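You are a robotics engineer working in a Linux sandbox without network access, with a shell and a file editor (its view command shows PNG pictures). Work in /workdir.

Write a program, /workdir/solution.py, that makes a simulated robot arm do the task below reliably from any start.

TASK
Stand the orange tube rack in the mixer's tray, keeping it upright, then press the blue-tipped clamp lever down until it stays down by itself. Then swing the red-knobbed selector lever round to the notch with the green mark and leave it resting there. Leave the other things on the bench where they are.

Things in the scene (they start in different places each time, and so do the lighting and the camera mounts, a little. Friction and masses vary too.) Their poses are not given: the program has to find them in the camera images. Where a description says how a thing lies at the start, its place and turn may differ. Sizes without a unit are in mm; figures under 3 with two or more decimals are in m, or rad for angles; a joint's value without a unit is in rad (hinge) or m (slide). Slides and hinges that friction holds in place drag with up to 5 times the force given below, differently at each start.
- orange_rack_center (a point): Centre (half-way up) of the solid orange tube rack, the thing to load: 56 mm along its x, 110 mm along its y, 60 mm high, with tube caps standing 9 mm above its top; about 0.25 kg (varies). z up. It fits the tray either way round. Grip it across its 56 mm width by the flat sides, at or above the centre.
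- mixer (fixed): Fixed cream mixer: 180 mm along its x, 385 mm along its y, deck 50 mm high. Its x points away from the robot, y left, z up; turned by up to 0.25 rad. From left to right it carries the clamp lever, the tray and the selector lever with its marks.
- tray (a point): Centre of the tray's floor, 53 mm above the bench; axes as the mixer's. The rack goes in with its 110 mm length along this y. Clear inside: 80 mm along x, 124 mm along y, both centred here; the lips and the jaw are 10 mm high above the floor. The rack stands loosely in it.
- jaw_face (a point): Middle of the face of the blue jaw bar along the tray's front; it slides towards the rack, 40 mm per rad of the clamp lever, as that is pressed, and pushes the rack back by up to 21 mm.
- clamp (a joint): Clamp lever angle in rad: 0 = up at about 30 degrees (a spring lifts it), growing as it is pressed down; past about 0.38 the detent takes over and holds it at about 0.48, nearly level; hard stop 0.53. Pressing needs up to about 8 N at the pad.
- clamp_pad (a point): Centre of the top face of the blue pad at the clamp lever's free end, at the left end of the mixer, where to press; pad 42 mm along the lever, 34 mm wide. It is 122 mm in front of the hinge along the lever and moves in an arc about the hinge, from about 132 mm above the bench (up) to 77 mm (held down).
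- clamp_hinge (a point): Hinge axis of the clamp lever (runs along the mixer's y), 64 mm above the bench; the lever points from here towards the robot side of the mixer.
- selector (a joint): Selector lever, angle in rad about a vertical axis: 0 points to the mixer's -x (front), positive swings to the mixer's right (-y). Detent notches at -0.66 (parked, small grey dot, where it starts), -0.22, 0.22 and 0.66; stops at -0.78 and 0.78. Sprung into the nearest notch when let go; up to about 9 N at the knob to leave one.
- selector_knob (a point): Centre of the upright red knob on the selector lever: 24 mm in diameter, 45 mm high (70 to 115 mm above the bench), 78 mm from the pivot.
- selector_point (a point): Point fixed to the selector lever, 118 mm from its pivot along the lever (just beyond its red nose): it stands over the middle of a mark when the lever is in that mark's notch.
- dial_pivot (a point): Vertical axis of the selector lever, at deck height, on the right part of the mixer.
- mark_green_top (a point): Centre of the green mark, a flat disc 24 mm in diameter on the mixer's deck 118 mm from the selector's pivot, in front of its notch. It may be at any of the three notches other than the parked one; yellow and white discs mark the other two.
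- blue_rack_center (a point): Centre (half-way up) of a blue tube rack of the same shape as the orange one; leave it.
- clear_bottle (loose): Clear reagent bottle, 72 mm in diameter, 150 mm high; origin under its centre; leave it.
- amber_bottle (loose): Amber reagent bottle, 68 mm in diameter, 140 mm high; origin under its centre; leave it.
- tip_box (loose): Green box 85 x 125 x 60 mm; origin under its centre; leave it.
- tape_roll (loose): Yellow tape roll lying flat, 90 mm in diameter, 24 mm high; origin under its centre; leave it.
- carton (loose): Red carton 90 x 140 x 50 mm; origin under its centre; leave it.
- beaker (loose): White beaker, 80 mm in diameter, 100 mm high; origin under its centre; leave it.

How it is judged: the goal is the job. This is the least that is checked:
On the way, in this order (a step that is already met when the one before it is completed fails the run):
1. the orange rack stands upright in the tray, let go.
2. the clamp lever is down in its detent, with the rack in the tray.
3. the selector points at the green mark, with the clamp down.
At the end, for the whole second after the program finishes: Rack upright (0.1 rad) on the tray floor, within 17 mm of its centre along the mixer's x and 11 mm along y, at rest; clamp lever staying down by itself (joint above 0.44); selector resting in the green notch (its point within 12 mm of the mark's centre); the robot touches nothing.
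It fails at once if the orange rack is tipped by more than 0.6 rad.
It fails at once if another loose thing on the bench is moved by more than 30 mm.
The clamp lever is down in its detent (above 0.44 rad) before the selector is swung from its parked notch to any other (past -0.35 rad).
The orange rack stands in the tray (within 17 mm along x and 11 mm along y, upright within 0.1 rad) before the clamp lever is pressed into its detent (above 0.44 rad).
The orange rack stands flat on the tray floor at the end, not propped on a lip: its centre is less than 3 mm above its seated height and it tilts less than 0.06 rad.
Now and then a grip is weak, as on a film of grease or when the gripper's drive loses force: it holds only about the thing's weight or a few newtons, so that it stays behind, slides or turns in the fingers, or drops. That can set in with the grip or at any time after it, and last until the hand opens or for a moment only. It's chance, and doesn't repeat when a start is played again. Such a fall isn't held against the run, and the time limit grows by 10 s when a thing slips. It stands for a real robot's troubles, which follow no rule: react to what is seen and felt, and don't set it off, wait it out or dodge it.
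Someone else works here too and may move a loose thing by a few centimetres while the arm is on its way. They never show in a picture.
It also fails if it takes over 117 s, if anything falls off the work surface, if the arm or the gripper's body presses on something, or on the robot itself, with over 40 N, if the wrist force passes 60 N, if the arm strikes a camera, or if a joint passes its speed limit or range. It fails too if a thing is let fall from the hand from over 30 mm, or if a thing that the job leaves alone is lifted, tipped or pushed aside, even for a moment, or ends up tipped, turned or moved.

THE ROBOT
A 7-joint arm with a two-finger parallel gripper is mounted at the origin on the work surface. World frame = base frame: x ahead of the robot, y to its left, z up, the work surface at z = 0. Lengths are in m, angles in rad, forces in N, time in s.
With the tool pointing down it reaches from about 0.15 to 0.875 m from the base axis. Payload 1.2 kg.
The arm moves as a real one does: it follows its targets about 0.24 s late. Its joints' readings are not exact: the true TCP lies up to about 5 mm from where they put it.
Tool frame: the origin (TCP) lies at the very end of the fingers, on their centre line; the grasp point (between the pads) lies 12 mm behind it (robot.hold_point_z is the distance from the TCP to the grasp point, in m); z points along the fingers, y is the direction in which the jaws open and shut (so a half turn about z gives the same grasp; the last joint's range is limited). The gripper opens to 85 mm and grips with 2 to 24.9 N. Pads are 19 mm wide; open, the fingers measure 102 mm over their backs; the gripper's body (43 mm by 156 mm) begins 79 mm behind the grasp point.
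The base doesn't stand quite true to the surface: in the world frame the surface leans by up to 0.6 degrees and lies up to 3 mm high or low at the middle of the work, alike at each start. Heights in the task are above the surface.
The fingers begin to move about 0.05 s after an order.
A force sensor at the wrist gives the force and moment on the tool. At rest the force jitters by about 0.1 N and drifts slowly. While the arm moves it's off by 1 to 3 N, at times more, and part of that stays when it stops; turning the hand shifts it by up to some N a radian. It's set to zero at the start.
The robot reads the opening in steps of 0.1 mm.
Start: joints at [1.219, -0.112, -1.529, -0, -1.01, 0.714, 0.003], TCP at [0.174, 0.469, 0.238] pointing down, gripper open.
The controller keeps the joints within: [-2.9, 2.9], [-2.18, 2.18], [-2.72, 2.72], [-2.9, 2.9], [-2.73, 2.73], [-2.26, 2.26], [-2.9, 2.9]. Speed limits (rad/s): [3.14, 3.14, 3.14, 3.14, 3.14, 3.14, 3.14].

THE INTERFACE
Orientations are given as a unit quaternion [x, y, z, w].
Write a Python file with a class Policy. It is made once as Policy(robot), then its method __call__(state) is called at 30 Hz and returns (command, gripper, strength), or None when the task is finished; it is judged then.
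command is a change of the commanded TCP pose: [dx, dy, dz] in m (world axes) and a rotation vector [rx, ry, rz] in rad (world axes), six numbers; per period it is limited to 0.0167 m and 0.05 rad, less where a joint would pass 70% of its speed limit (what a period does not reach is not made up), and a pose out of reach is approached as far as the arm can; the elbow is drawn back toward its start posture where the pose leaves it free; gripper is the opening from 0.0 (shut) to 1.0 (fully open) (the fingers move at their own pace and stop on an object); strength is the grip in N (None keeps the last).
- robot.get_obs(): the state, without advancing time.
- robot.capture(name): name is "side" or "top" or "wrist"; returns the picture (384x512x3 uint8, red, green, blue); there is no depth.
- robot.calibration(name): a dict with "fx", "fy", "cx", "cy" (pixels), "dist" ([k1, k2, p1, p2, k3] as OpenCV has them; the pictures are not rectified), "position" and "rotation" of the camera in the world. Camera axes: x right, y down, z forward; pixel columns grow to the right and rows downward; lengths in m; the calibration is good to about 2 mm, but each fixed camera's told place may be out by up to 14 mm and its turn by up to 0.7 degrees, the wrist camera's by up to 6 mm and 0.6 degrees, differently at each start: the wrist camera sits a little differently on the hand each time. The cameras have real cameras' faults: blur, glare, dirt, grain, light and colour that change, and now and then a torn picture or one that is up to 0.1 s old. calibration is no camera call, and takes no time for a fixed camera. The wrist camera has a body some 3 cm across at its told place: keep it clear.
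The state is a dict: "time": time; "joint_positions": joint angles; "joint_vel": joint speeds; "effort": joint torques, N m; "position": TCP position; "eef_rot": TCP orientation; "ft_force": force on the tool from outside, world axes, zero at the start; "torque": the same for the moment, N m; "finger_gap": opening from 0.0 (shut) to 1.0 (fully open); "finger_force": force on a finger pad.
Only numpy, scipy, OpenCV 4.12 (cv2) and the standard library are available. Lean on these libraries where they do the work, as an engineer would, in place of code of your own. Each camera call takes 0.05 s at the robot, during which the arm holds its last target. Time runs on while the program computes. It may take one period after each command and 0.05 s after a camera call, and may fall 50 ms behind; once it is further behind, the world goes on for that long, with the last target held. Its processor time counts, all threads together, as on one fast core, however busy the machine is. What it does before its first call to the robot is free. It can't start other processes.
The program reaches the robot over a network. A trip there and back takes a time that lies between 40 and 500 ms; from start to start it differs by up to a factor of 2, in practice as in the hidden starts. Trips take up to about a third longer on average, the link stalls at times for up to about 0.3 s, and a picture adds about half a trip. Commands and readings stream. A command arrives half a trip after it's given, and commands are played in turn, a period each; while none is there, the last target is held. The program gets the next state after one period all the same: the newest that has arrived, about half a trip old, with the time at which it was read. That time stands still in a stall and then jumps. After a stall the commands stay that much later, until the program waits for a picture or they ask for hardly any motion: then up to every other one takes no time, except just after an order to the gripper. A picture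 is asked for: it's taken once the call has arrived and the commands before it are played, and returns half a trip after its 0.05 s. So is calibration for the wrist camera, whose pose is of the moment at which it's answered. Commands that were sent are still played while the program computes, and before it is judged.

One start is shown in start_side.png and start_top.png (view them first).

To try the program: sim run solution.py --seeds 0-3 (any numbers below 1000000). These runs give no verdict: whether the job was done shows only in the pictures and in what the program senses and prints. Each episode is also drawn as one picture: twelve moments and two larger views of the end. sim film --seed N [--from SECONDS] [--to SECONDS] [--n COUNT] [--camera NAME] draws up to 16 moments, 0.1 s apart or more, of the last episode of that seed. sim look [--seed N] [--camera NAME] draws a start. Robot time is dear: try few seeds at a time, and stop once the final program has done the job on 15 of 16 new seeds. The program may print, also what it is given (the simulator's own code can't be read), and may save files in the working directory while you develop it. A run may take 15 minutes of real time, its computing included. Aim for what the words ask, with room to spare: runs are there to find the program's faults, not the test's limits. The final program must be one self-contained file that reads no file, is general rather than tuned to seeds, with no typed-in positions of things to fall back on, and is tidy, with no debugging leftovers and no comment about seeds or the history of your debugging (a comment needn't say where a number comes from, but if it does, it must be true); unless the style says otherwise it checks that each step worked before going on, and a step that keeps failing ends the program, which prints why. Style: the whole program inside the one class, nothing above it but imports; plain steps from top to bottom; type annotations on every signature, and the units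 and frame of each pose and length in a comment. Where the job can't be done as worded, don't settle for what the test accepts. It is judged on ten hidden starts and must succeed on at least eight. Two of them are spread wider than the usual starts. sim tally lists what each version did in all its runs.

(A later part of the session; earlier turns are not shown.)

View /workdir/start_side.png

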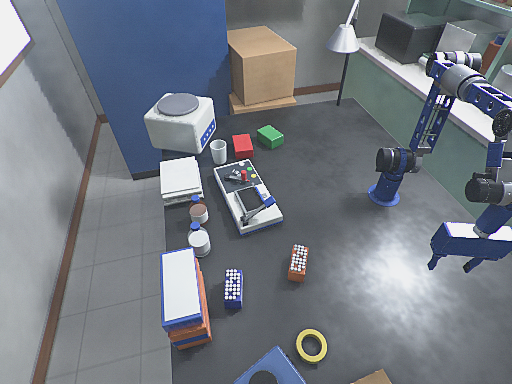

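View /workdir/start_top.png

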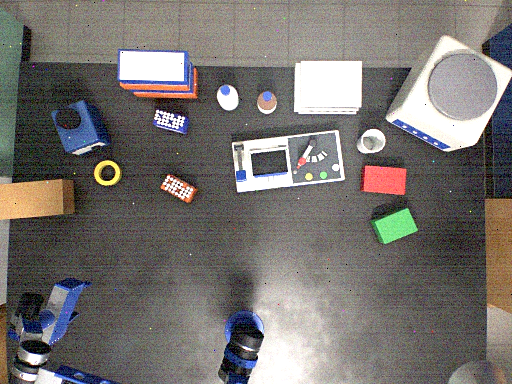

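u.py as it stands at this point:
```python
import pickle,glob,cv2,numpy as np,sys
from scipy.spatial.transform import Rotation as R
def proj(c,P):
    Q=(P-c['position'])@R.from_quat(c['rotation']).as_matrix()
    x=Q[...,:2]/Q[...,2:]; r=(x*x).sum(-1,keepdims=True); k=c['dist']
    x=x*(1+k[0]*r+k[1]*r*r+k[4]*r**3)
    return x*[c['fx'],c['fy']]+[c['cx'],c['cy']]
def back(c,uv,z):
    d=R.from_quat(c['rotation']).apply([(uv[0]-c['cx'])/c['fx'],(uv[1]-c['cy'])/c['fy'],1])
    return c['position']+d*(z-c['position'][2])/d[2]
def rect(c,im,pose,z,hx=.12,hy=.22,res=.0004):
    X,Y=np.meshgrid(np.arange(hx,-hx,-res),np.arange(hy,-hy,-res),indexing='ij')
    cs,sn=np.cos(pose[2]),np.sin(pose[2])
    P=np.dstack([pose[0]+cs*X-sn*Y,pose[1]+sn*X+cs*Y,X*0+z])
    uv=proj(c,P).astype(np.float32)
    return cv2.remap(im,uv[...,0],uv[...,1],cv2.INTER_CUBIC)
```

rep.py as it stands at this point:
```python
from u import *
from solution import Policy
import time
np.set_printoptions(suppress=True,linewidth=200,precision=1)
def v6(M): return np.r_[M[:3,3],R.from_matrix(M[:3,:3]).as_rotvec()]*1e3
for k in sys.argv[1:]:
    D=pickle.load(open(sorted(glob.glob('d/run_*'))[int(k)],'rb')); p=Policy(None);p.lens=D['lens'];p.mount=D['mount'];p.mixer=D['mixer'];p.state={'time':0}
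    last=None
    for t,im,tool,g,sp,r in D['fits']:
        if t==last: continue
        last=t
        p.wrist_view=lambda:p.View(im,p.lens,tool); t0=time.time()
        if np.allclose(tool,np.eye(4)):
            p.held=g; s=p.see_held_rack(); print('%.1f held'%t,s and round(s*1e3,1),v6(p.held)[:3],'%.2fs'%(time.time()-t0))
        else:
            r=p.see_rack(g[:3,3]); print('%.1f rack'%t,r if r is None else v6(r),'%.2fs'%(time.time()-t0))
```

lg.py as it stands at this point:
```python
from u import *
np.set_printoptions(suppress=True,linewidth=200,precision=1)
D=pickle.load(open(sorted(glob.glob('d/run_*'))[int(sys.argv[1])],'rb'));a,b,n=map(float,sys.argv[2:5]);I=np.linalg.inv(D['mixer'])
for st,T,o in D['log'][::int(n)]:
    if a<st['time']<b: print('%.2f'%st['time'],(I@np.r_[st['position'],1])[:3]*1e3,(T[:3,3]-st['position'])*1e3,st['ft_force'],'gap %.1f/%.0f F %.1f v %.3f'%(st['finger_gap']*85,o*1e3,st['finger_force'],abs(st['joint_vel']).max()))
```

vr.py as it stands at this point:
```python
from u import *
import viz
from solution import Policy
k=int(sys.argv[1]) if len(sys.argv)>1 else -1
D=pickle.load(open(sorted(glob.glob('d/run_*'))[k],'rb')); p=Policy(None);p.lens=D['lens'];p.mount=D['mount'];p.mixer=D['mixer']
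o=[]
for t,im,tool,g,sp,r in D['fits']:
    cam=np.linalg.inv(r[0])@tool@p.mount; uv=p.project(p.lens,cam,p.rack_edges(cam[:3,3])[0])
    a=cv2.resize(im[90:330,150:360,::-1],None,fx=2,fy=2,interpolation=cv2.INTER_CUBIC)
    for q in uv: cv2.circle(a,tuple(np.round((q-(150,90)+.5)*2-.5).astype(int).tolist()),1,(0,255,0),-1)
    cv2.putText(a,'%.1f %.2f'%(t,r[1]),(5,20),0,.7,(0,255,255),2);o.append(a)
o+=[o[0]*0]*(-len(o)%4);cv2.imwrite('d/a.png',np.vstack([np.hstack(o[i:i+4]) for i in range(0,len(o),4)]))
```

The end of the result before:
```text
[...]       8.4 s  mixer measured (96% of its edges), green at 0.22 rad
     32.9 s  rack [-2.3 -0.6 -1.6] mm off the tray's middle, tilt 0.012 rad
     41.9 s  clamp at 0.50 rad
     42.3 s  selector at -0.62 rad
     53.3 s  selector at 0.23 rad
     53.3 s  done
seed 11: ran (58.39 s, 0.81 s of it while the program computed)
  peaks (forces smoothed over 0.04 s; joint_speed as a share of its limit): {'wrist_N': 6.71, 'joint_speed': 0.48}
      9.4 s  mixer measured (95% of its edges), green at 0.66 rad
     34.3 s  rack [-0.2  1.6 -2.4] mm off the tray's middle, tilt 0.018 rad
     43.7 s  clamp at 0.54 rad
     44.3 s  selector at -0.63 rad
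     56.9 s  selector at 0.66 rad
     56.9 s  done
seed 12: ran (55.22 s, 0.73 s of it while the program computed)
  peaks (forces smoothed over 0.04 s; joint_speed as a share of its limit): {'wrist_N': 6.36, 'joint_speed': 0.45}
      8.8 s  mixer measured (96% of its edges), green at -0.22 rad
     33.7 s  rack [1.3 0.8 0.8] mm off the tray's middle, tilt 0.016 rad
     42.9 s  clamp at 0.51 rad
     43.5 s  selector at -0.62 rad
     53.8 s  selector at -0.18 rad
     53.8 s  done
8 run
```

```bash
cd /workdir; cat > ix.py <<'E'
from u import *
fs=sorted(glob.glob('d/run_*'))
for i,f in enumerate(fs):
    D=pickle.load(open(f,'rb')); print(i,round(D['log'][-1][0]['time'],1),D['mixer'][:3,3].round(3),[m[1][:12] for m in D['msgs'] if not m[1].startswith(('  ','mixer','rack [','clamp','selec'))])
E
python3 ix.py; k=$(python3 ix.py | grep "^[0-9]* 73" | cut -d' ' -f1); python3 rep.py $k; python3 lg.py $k 17 33.5 7; python3 vr.py $k
```

```text
0 66.2 [ 0.517 -0.227  0.005] ['lost sight o', 'the rack is ', 'done']
1 48.7 [0.596 0.029 0.005] ['done']
2 49.6 [ 0.517 -0.044  0.   ] ['done']
3 52.2 [ 0.569 -0.144  0.007] ['done']
4 51.8 [ 0.436 -0.227  0.002] ['done']
5 48.3 [ 0.518 -0.134  0.008] ['done']
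6 52.6 [ 0.524 -0.15   0.005] ['done']
7 55.1 [ 0.49  -0.04   0.003] ['done']
8 54.6 [ 0.528 -0.122  0.005] ['done']
9 52.8 [ 0.526 -0.158  0.001] ['done']
10 53.2 [ 0.613 -0.053  0.008] ['done']
11 56.2 [ 0.497 -0.21   0.001] ['done']
12 72.8 [ 0.594 -0.131  0.006] ['the grip is ', 'the grip is ', 'done']
Traceback (most recent call last):
  File "/workdir/lg.py", line 3, in <module>
    D=pickle.load(open(sorted(glob.glob('d/run_*'))[int(sys.argv[1])],'rb'));a,b,n=map(float,sys.argv[2:5]);I=np.linalg.inv(D['mixer'])
                       ~~~~~~~~~~~~~~~~~~~~~~~~~~~~^^^^^^^^^^^^^^^^^^
IndexError: list index out of range
```

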